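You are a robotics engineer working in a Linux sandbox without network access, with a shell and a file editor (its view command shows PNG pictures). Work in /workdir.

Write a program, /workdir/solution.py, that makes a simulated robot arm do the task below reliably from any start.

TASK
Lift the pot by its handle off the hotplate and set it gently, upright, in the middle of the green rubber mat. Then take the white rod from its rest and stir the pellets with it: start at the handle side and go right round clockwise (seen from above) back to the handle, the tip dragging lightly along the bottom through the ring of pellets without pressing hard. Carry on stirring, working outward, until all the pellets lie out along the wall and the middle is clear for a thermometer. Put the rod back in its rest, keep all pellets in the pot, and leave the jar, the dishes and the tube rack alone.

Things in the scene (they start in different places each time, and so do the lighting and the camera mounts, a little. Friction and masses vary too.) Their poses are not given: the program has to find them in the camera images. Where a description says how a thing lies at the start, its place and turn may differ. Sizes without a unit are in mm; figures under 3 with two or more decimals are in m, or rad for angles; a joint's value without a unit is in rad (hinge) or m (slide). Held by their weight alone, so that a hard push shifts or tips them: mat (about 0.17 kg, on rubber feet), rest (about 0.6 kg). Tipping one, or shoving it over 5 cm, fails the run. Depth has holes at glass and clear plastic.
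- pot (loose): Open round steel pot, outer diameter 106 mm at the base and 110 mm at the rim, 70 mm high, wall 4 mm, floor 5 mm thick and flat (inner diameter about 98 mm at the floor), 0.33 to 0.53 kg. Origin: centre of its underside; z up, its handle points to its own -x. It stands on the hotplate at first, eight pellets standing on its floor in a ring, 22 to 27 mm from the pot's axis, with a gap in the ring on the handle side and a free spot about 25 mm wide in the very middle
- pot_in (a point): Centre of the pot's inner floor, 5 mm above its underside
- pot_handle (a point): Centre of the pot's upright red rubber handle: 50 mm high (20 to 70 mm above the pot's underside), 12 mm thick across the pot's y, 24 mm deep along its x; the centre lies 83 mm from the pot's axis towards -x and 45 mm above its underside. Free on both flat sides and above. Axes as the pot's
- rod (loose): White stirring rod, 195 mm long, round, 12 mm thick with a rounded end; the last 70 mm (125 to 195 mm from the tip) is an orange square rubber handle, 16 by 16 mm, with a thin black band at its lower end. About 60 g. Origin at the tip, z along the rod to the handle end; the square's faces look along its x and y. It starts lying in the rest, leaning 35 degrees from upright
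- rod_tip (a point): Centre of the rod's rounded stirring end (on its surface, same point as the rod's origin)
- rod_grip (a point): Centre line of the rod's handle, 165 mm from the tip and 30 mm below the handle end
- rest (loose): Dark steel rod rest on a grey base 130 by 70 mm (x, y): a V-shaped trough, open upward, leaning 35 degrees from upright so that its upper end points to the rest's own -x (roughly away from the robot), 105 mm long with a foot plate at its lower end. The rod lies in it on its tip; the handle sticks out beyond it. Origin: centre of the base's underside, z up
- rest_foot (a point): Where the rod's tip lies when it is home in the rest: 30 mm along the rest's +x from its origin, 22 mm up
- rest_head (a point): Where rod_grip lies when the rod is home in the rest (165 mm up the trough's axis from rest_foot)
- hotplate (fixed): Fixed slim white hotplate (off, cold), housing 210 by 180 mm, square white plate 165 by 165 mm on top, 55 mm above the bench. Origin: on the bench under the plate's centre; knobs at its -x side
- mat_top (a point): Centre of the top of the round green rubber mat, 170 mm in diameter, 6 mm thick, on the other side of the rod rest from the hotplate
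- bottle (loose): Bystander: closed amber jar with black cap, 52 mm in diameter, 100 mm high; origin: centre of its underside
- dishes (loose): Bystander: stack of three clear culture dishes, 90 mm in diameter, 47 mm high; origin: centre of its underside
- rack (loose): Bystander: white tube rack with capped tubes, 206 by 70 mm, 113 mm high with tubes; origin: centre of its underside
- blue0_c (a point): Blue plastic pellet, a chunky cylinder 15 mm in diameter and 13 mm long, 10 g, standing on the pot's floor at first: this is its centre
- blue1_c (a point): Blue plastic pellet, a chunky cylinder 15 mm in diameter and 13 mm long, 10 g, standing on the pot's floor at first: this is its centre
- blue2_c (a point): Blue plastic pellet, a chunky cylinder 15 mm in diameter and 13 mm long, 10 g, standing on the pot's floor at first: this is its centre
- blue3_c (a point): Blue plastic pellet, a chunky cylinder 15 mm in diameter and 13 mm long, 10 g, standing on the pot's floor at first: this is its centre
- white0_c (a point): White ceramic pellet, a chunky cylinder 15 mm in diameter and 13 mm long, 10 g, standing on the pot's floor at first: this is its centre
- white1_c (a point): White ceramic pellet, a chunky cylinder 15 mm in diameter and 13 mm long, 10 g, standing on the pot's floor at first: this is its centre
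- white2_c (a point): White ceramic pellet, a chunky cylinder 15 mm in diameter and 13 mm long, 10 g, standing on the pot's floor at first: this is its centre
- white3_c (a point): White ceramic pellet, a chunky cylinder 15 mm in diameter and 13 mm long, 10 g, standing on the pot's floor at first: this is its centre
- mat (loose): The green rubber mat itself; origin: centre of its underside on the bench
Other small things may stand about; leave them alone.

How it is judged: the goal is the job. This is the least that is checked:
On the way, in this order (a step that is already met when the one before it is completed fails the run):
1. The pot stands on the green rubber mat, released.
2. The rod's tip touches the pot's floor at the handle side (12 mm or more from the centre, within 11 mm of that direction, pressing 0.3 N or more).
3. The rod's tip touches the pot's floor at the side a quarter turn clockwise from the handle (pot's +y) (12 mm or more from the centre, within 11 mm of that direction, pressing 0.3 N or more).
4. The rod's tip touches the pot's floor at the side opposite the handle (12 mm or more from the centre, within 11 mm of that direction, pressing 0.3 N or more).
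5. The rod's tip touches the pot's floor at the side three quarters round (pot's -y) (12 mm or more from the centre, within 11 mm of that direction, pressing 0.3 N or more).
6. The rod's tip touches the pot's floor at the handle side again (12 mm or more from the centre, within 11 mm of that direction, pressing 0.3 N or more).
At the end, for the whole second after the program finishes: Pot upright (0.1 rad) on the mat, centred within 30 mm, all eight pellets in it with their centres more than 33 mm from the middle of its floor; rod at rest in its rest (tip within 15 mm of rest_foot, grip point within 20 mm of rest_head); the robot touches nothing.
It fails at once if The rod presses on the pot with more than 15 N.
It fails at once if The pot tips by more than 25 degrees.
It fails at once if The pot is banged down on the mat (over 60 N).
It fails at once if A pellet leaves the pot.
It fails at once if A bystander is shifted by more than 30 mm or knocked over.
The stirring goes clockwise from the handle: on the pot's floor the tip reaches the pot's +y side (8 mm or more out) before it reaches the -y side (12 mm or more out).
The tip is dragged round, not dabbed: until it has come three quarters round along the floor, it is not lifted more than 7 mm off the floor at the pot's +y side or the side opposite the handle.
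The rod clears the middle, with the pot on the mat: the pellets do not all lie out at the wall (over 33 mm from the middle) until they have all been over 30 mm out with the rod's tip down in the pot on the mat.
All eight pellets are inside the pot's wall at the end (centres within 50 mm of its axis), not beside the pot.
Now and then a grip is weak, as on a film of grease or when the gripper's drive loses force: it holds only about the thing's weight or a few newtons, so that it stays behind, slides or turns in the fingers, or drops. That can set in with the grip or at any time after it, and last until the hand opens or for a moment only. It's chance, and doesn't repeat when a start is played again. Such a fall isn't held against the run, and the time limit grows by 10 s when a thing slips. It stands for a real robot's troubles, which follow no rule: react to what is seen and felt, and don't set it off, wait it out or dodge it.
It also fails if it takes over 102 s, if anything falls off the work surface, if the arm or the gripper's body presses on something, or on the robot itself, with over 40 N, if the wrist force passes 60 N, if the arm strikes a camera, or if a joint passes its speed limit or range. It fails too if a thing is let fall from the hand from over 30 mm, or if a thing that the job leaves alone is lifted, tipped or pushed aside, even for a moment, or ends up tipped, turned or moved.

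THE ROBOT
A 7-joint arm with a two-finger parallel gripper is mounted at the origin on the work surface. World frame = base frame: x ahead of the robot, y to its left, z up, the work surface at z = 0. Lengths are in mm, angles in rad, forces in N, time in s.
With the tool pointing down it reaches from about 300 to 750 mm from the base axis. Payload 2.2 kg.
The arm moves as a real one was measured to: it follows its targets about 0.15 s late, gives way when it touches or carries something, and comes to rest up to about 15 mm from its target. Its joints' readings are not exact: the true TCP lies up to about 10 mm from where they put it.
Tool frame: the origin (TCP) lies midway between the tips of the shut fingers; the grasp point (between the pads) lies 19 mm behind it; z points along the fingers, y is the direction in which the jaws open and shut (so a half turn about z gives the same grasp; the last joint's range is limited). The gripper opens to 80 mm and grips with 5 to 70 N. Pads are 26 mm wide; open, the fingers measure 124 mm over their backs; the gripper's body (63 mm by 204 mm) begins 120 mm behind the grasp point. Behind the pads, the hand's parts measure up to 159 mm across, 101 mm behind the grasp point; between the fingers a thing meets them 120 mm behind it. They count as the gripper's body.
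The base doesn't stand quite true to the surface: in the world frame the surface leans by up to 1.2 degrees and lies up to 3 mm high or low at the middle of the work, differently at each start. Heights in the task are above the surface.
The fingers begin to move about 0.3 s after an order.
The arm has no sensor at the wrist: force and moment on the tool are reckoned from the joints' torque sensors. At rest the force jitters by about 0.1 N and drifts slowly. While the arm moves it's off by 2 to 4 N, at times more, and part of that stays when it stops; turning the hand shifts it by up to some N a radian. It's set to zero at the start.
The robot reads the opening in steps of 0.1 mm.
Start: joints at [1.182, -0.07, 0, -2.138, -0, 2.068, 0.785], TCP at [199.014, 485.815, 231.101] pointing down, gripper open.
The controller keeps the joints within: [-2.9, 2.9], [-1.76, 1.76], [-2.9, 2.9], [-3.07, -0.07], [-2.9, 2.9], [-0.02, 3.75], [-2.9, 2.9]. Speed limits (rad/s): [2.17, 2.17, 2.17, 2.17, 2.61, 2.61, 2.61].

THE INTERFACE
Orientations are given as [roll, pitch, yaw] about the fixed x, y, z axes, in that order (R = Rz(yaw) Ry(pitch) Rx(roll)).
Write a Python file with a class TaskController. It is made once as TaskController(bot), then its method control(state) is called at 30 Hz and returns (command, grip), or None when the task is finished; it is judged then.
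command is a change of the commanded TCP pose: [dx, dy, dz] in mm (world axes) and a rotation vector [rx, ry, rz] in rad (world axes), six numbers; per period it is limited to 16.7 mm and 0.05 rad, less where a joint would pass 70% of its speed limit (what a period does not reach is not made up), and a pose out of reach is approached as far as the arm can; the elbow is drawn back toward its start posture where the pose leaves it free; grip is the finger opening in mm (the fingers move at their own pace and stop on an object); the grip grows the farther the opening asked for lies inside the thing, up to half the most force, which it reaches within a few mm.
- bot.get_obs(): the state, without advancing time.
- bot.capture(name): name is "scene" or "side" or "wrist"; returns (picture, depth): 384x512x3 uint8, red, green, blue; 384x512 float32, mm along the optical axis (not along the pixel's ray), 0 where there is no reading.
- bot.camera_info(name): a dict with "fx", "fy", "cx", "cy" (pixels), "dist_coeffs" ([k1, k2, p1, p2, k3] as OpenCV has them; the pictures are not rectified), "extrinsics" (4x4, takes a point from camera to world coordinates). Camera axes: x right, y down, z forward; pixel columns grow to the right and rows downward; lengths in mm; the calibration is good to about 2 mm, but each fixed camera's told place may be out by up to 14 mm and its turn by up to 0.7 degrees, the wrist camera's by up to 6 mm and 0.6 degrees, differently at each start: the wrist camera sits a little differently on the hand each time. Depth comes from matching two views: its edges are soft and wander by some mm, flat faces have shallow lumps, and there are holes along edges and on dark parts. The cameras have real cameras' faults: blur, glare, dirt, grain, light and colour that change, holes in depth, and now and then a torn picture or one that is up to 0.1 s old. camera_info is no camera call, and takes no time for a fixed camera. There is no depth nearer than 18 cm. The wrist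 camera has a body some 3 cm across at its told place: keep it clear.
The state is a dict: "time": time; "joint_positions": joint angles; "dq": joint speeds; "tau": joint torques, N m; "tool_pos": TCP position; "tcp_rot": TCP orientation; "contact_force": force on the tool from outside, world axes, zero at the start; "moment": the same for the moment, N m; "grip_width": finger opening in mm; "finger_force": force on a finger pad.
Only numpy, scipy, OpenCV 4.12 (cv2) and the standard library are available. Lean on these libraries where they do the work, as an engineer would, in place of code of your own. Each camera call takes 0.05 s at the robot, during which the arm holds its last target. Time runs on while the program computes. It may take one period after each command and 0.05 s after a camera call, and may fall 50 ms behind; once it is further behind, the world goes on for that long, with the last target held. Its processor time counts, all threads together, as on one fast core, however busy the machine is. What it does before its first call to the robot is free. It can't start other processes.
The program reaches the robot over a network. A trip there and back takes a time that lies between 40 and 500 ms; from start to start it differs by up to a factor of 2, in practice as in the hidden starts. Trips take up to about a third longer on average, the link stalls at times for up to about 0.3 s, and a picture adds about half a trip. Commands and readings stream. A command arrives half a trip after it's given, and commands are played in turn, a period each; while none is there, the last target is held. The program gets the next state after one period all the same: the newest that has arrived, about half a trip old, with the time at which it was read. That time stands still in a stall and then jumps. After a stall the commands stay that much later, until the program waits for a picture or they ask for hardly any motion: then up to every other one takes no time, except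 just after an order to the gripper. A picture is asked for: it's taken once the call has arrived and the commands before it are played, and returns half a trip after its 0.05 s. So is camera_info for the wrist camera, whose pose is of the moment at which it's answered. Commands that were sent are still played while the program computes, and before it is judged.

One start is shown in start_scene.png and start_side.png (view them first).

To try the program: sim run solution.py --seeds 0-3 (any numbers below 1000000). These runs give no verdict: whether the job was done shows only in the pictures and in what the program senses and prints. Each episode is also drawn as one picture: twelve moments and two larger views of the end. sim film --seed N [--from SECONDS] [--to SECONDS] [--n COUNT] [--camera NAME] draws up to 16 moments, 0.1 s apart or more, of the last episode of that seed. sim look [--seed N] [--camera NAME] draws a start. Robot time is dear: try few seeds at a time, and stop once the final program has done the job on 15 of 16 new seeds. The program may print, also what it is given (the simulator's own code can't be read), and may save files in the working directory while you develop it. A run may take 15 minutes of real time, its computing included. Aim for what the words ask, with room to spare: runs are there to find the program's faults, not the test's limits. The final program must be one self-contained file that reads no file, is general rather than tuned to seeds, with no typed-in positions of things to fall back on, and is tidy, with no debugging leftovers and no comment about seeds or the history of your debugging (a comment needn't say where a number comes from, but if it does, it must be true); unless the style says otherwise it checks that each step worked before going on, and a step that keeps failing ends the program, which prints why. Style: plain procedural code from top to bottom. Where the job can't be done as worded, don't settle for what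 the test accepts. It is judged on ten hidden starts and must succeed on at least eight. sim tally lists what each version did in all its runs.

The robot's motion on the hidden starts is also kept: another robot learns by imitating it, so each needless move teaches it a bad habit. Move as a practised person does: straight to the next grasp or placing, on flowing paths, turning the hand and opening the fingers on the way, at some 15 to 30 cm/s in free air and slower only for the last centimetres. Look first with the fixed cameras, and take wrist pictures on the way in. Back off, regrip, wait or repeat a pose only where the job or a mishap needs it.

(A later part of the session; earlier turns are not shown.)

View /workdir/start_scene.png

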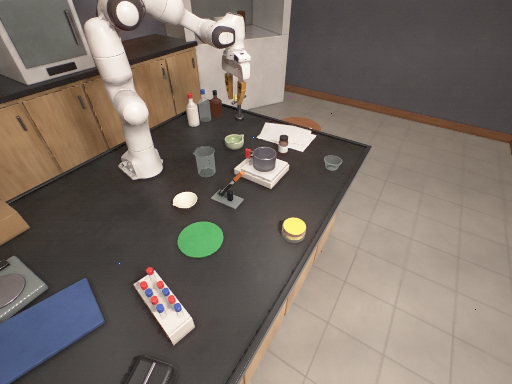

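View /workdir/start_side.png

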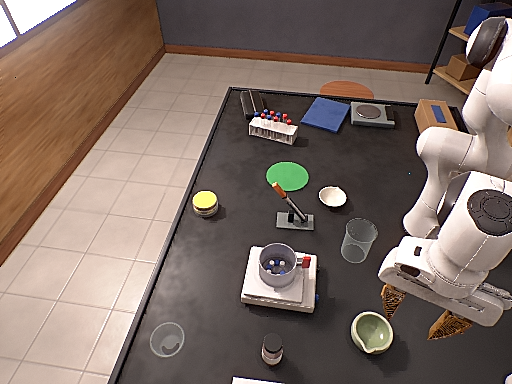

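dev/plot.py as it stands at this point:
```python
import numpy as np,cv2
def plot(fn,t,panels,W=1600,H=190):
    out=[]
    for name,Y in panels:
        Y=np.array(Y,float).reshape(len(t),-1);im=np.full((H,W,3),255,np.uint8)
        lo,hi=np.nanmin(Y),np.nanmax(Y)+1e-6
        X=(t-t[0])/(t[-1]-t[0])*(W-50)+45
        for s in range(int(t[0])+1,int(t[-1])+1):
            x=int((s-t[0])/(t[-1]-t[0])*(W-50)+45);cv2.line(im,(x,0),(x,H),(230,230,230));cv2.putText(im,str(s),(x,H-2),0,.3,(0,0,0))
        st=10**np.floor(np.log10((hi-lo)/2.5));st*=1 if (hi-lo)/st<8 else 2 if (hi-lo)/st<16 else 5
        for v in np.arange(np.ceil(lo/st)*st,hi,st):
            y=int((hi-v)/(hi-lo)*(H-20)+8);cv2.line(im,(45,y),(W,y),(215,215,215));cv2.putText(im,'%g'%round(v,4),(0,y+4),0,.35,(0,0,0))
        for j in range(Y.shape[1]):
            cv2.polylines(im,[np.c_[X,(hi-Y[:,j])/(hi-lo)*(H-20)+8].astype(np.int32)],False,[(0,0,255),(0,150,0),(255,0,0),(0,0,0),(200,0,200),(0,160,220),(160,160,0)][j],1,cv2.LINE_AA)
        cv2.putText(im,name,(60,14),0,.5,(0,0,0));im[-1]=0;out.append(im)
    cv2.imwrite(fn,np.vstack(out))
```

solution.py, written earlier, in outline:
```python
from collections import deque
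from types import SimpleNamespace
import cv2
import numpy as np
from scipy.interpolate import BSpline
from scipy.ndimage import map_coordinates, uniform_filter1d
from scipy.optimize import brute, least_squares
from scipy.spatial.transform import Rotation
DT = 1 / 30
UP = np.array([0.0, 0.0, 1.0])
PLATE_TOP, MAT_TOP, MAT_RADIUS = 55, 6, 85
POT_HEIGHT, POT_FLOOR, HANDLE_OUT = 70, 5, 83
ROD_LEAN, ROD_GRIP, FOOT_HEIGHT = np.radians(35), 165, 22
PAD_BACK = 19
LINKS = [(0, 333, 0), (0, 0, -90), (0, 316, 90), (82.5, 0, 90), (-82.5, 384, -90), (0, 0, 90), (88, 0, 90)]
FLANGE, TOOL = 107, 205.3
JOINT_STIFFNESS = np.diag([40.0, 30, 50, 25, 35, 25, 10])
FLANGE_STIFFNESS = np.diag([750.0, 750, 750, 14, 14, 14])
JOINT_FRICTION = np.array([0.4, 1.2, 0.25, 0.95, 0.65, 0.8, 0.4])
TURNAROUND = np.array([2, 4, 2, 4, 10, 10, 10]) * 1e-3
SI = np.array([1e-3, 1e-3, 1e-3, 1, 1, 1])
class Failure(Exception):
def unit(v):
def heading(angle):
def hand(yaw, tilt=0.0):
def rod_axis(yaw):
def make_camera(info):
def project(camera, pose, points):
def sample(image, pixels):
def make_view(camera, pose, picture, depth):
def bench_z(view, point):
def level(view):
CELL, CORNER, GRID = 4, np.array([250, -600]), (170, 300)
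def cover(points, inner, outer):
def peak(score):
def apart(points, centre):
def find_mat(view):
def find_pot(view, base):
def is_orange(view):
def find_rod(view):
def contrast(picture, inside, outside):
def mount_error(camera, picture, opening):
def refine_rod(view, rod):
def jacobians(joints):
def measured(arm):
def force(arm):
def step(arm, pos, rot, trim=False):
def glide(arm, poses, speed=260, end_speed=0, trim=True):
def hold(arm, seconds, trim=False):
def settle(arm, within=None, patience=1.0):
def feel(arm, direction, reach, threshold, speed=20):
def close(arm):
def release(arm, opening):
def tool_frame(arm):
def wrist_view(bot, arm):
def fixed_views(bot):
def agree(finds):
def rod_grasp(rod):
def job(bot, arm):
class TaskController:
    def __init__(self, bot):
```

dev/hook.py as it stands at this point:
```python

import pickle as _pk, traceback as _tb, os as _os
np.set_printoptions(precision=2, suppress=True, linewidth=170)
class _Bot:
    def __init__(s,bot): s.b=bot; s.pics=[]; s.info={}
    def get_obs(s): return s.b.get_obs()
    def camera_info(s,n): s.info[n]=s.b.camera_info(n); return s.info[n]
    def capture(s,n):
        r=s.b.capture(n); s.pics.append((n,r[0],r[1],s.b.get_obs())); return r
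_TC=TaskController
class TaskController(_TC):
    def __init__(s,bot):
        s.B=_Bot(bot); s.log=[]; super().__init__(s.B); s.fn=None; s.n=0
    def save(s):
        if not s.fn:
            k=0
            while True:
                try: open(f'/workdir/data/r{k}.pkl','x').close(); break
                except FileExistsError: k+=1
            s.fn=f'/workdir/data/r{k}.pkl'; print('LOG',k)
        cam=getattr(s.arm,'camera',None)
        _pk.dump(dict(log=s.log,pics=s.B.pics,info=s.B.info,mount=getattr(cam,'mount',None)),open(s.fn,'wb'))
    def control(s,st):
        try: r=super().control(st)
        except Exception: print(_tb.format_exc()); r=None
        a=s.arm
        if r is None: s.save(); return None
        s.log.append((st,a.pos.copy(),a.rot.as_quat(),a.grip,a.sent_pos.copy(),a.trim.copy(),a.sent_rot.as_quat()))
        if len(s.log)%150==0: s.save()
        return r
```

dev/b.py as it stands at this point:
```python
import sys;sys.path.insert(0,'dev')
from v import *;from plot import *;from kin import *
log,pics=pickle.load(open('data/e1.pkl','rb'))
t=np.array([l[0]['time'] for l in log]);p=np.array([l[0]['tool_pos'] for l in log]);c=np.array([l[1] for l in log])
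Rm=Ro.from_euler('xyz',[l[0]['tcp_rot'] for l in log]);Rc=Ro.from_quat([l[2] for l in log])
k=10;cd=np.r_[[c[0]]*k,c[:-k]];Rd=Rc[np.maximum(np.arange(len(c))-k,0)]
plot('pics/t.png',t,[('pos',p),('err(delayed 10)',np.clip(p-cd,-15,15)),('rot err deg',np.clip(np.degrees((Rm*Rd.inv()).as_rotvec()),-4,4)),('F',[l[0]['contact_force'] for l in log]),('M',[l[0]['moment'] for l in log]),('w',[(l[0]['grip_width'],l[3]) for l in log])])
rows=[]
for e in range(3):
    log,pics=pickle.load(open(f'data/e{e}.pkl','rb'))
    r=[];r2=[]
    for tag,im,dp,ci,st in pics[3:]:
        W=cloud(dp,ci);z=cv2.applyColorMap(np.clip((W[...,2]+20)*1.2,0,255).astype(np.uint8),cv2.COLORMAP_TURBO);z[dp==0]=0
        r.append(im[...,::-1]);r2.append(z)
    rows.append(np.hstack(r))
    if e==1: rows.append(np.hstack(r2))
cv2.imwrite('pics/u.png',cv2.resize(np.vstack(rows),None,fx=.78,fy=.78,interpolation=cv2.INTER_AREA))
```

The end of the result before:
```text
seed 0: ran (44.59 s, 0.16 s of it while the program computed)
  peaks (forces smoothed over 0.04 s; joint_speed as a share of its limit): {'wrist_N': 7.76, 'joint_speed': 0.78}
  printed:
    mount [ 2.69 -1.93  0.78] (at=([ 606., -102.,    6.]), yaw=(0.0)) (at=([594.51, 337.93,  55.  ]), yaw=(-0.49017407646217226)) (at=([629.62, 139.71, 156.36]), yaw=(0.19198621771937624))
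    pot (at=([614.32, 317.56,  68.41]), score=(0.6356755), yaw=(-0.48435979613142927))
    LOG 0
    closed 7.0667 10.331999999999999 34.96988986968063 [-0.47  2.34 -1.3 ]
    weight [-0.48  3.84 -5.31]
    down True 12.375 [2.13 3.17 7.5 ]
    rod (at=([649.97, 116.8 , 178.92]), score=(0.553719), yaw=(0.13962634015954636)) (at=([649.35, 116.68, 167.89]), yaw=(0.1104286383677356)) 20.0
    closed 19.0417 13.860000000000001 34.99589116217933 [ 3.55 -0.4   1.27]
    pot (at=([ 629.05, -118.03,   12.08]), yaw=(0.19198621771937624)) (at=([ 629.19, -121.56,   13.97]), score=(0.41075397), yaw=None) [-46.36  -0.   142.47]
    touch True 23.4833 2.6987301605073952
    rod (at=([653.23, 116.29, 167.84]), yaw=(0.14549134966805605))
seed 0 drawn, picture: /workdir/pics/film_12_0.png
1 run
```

```bash
cd /workdir; cat > dev/show.py <<'E'
import sys;sys.path.insert(0,'dev');sys.path.insert(0,'.')
from plot import *;from solution import *;import pickle
def load(k):
    d=pickle.load(open(f'data/r{k}.pkl','rb'));return d
def view(d,i):
    n,im,dp,st=d['pics'][i];c=make_camera(d['info'][n])
    if n!='wrist': return level(make_view(c,c.pose,im,dp))
    c.mount=d['mount'];return make_view(c,tool_frame(SimpleNamespace(state=st))@c.mount,im,dp)
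if __name__=='__main__':
    d=load(sys.argv[1]);L=d['log'];t=np.array([l[0]['time'] for l in L]);k=(t>float(sys.argv[2]))&(t<float(sys.argv[3])) if len(sys.argv)>2 else t>=0
    g=lambda n:np.array([l[0][n] for l in L])[k];ref=np.array([l[1] for l in L]);refd=np.r_[[ref[0]]*9,ref[:-9]][k]
    v=np.array([np.linalg.norm(jacobians(l[0]['joint_positions'])[1][:3]@l[0]['dq'])*1e3 for l in L])[k]
    plot('pics/t.png',t[k],[('speed, z',np.c_[v,g('tool_pos')[:,2]]),('err',np.clip(g('tool_pos')-refd,-12,12)),('trim',np.array([l[5] for l in L])[k]),('F',g('contact_force')),('M',g('moment')),('w,ff',np.c_[np.minimum(g('grip_width'),45),g('finger_force')])],H=170)
    r=[]
    for n,im,dp,st in d['pics'][3:]:
        z=cv2.applyColorMap(np.clip((dp-170)*.8,0,255).astype(np.uint8),cv2.COLORMAP_TURBO);z[dp==0]=0;im=im[...,::-1].copy();cv2.putText(im,'%.1f'%st['time'],(100,20),0,.6,(0,255,255))
        r.append(np.vstack([im[:330,90:420],z[:330,90:420]]))
    while len(r)%5:r.append(r[0]*0)
    cv2.imwrite('pics/u.png',np.vstack([np.hstack(r[i:i+5]) for i in range(0,len(r),5)]))
E
python3 dev/show.py 0
```

View /workdir/pics/film_12_0.png

View /workdir/pics/t.png

View /workdir/pics/u.png

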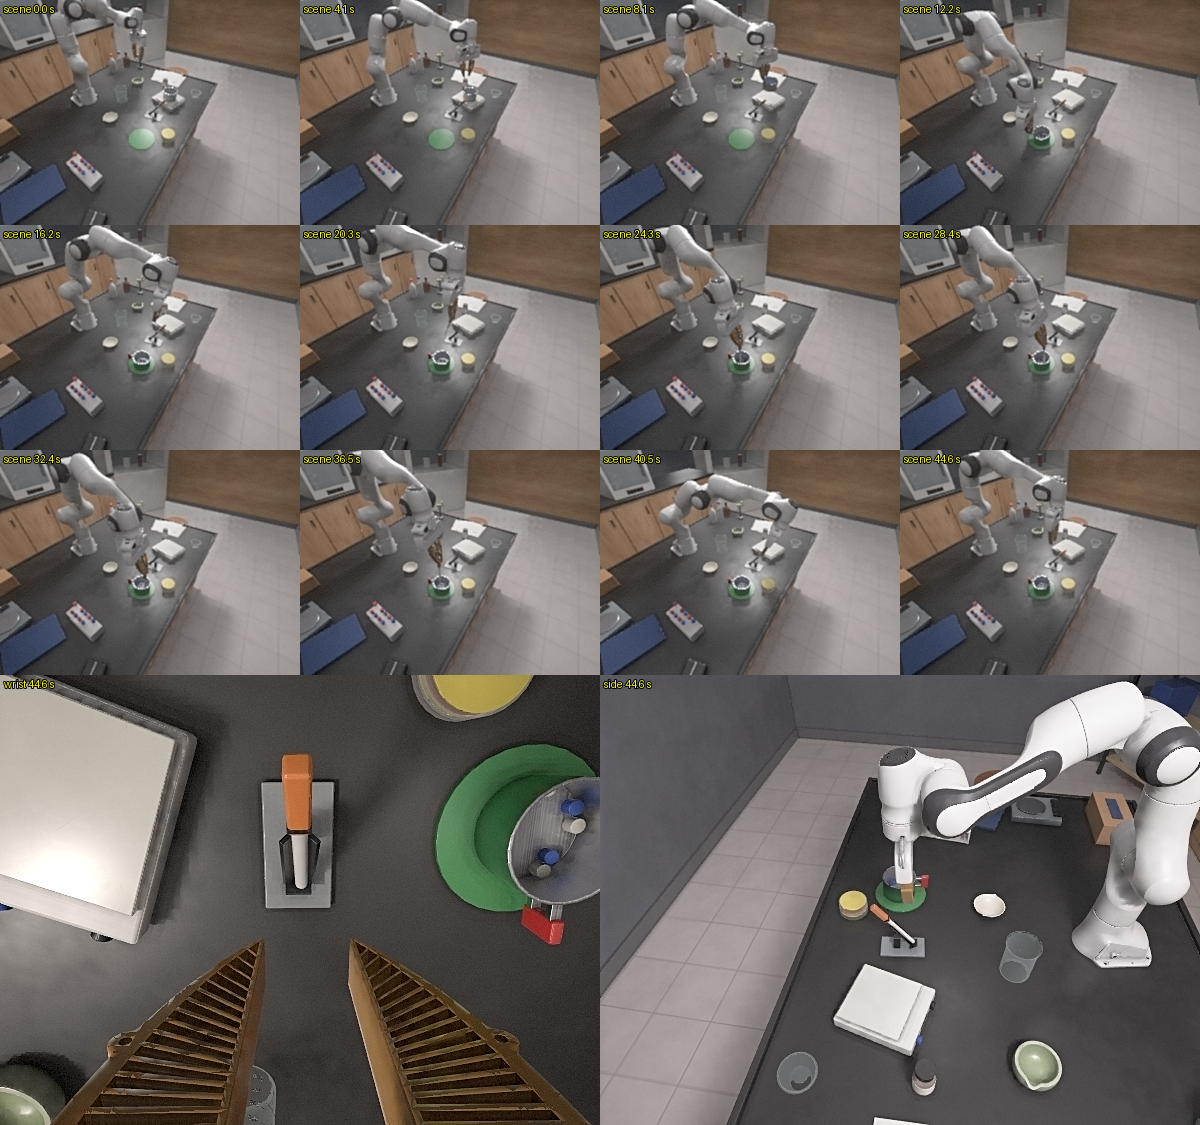

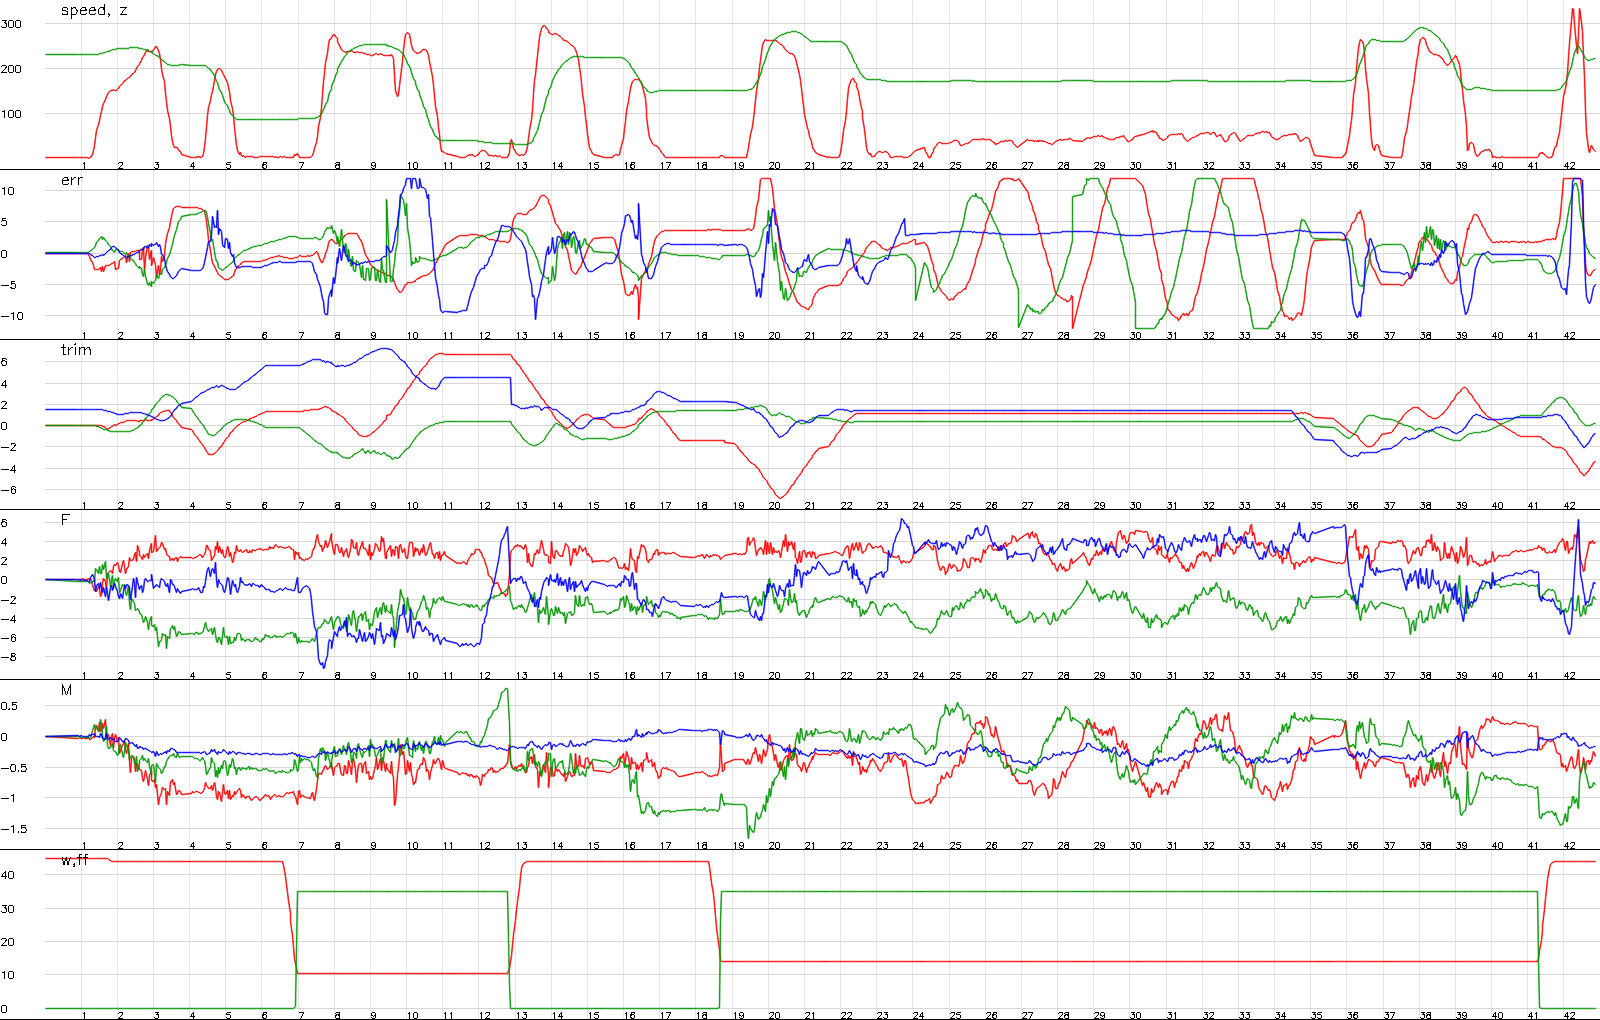

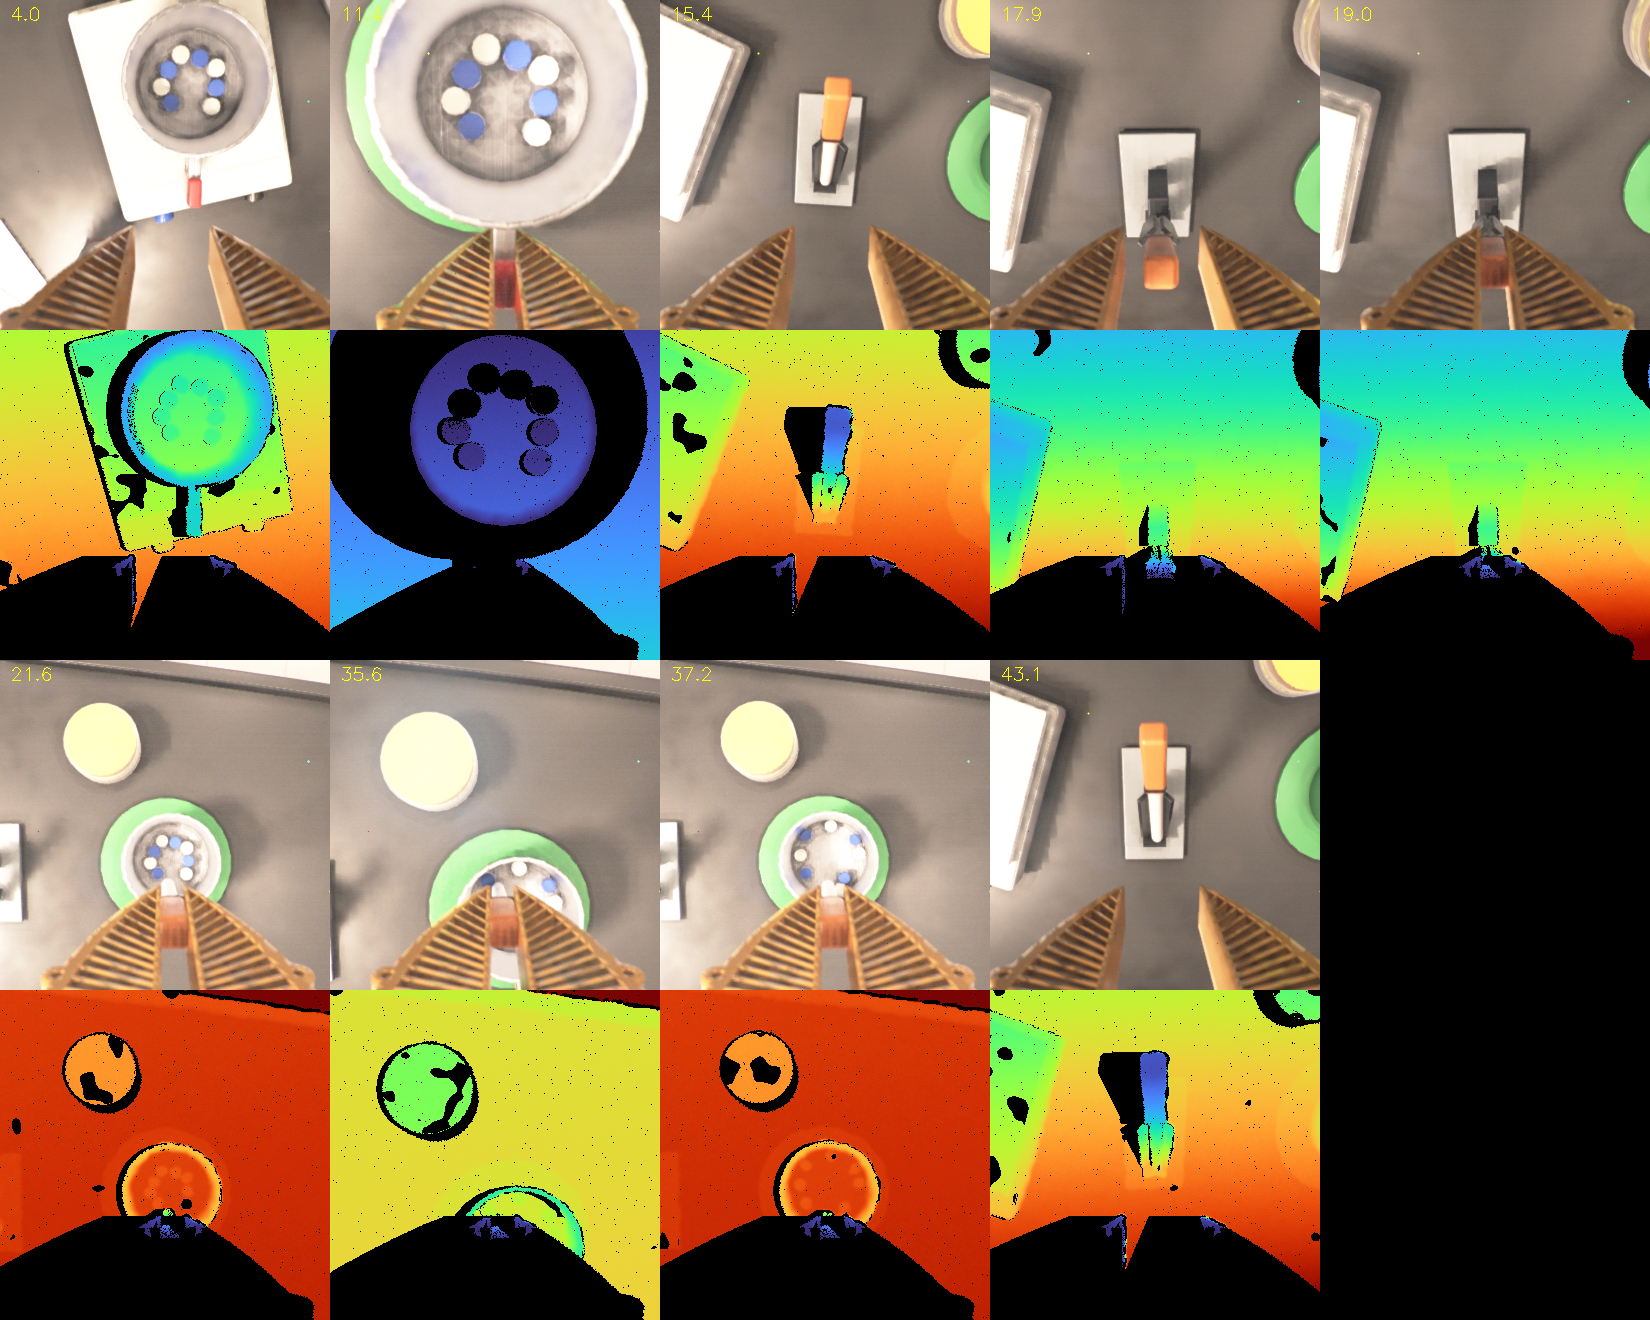

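```bash
cd /workdir; cat > dev/h.py <<'E'
import sys;sys.path.insert(0,'dev')
from show import *
from scipy.optimize import minimize
np.set_printoptions(precision=3,suppress=True,linewidth=170)
d=load(0);L=d['log'];t=np.array([l[0]['time'] for l in L]);k=(t>23)&(t<35)
p=np.array([l[0]['tool_pos'] for l in L]);R=Rotation.from_euler('xyz',[l[0]['tcp_rot'] for l in L]);tip=np.array([-46.36,0,142.47]);T=(p+R.apply(tip))[k]
c=np.array([629.19,-121.56]);im=np.full((600,600,3),255,np.uint8)
for r in(18,25):cv2.circle(im,(300,300),r*10,(0,200,0))
cv2.polylines(im,[((T[:,:2]-c)[:,::-1]*-10+300).astype(np.int32)],0,(0,0,255));ims=[im]
def circ(c,r,n):
    a=np.linspace(0,2*np.pi,90);e1=unit(np.cross([0,1,0],n));e2=np.cross(n,e1);return c+r*(np.cos(a)[:,None]*e1+np.sin(a)[:,None]*e2)
for i,base in((3,55),(8,6),(10,6)):
    v=view(d,i);f=find_pot(v,base);n=unit(np.r_[-v.plane[:2],1]);print(v.plane,f)
    k=apart(v.points,f.at);print(' floor h',np.median(v.height[k<12])-base,'around',np.median(v.height[(k>65)&(k<78)]),'rim',np.percentile(v.height[abs(k-53)<3],[50,90])-base)
    rim=f.at+70*UP
    def sc(x):return -contrast(v.picture,project(v.camera,v.pose,circ(x,54,n)),project(v.camera,v.pose,circ(x,56,n))).mean()
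    r=minimize(sc,rim,method='Powell').x;print(' rgb rim',r-rim)
    o=cv2.resize(d['pics'][i][1][...,::-1],None,fx=4,fy=4,interpolation=cv2.INTER_CUBIC)
    for X,col in((circ(rim,55,n),(0,0,255)),(circ(rim-65*n,49,n),(255,0,0)),(circ(rim-52*n,25.5,n),(0,255,255))):
        cv2.polylines(o,[((project(v.camera,v.pose,X)+.5)*4).astype(np.int32)],1,col)
    if i>3:
        pos,rot=measured(SimpleNamespace(state=d['pics'][i][3]));ax=rot.apply(unit(tip+[0,0,19]));u=project(v.camera,v.pose,pos+rot.apply(tip)-6*ax)[0];cv2.circle(o,tuple(((u+.5)*4).astype(int)),int(6*4*344/340),(255,0,255))
    u=(project(v.camera,v.pose,rim)[0]*4).astype(int).clip(300);ims.append(o[u[1]-300:u[1]+300,u[0]-300:u[0]+300])
for i in(5,11):
    v=view(d,i);xs,ys=np.meshgrid(np.arange(700,500,-1/3),np.arange(215,15,-1/3),indexing='ij');X=np.dstack([xs,ys,xs*v.plane[0]+ys*v.plane[1]+v.plane[2]+6]);print(v.plane)
    ims.append(cv2.remap(d['pics'][i][1][...,::-1].copy(),project(v.camera,v.pose,X).reshape(600,600,2).astype(np.float32),None,1))
    for j in range(0,600,60):ims[-1][j]=ims[-1][:,j]=(0,255,255)
cv2.imwrite('pics/t.png',np.vstack([np.hstack(ims[:3]),np.hstack(ims[3:])]))
E
python3 dev/h.py
```

View /workdir/pics/t.png

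```text
[ 0.026  0.02  -8.836] namespace(at=array([614.32 , 317.558,  68.41 ]), score=np.float32(0.6356755), yaw=np.float64(-0.48435979613142927))
 floor h 4.816363395233616 around 55.734438508381814 rim [62.8   69.986]
 rgb rim [ 0.655 -3.358 -5.62 ]
[0.013 0.003 0.066] namespace(at=array([ 629.192, -121.563,   13.973]), score=np.float32(0.41075397), yaw=None)
 floor h 5.456262826402627 around 6.44934436795418 rim [65.236 69.931]
 rgb rim [-0.987  0.243  1.991]
[0.013 0.003 0.334] namespace(at=array([ 628.732, -121.988,   13.873]), score=np.float32(0.44642857), yaw=None)
 floor h 5.550168574006564 around 6.4778763526203305 rim [63.451 69.691]
 rgb rim [-0.187  0.078 -1.069]
[ 0.019  0.007 -2.177]
[ 0.021  0.007 -3.631]
```

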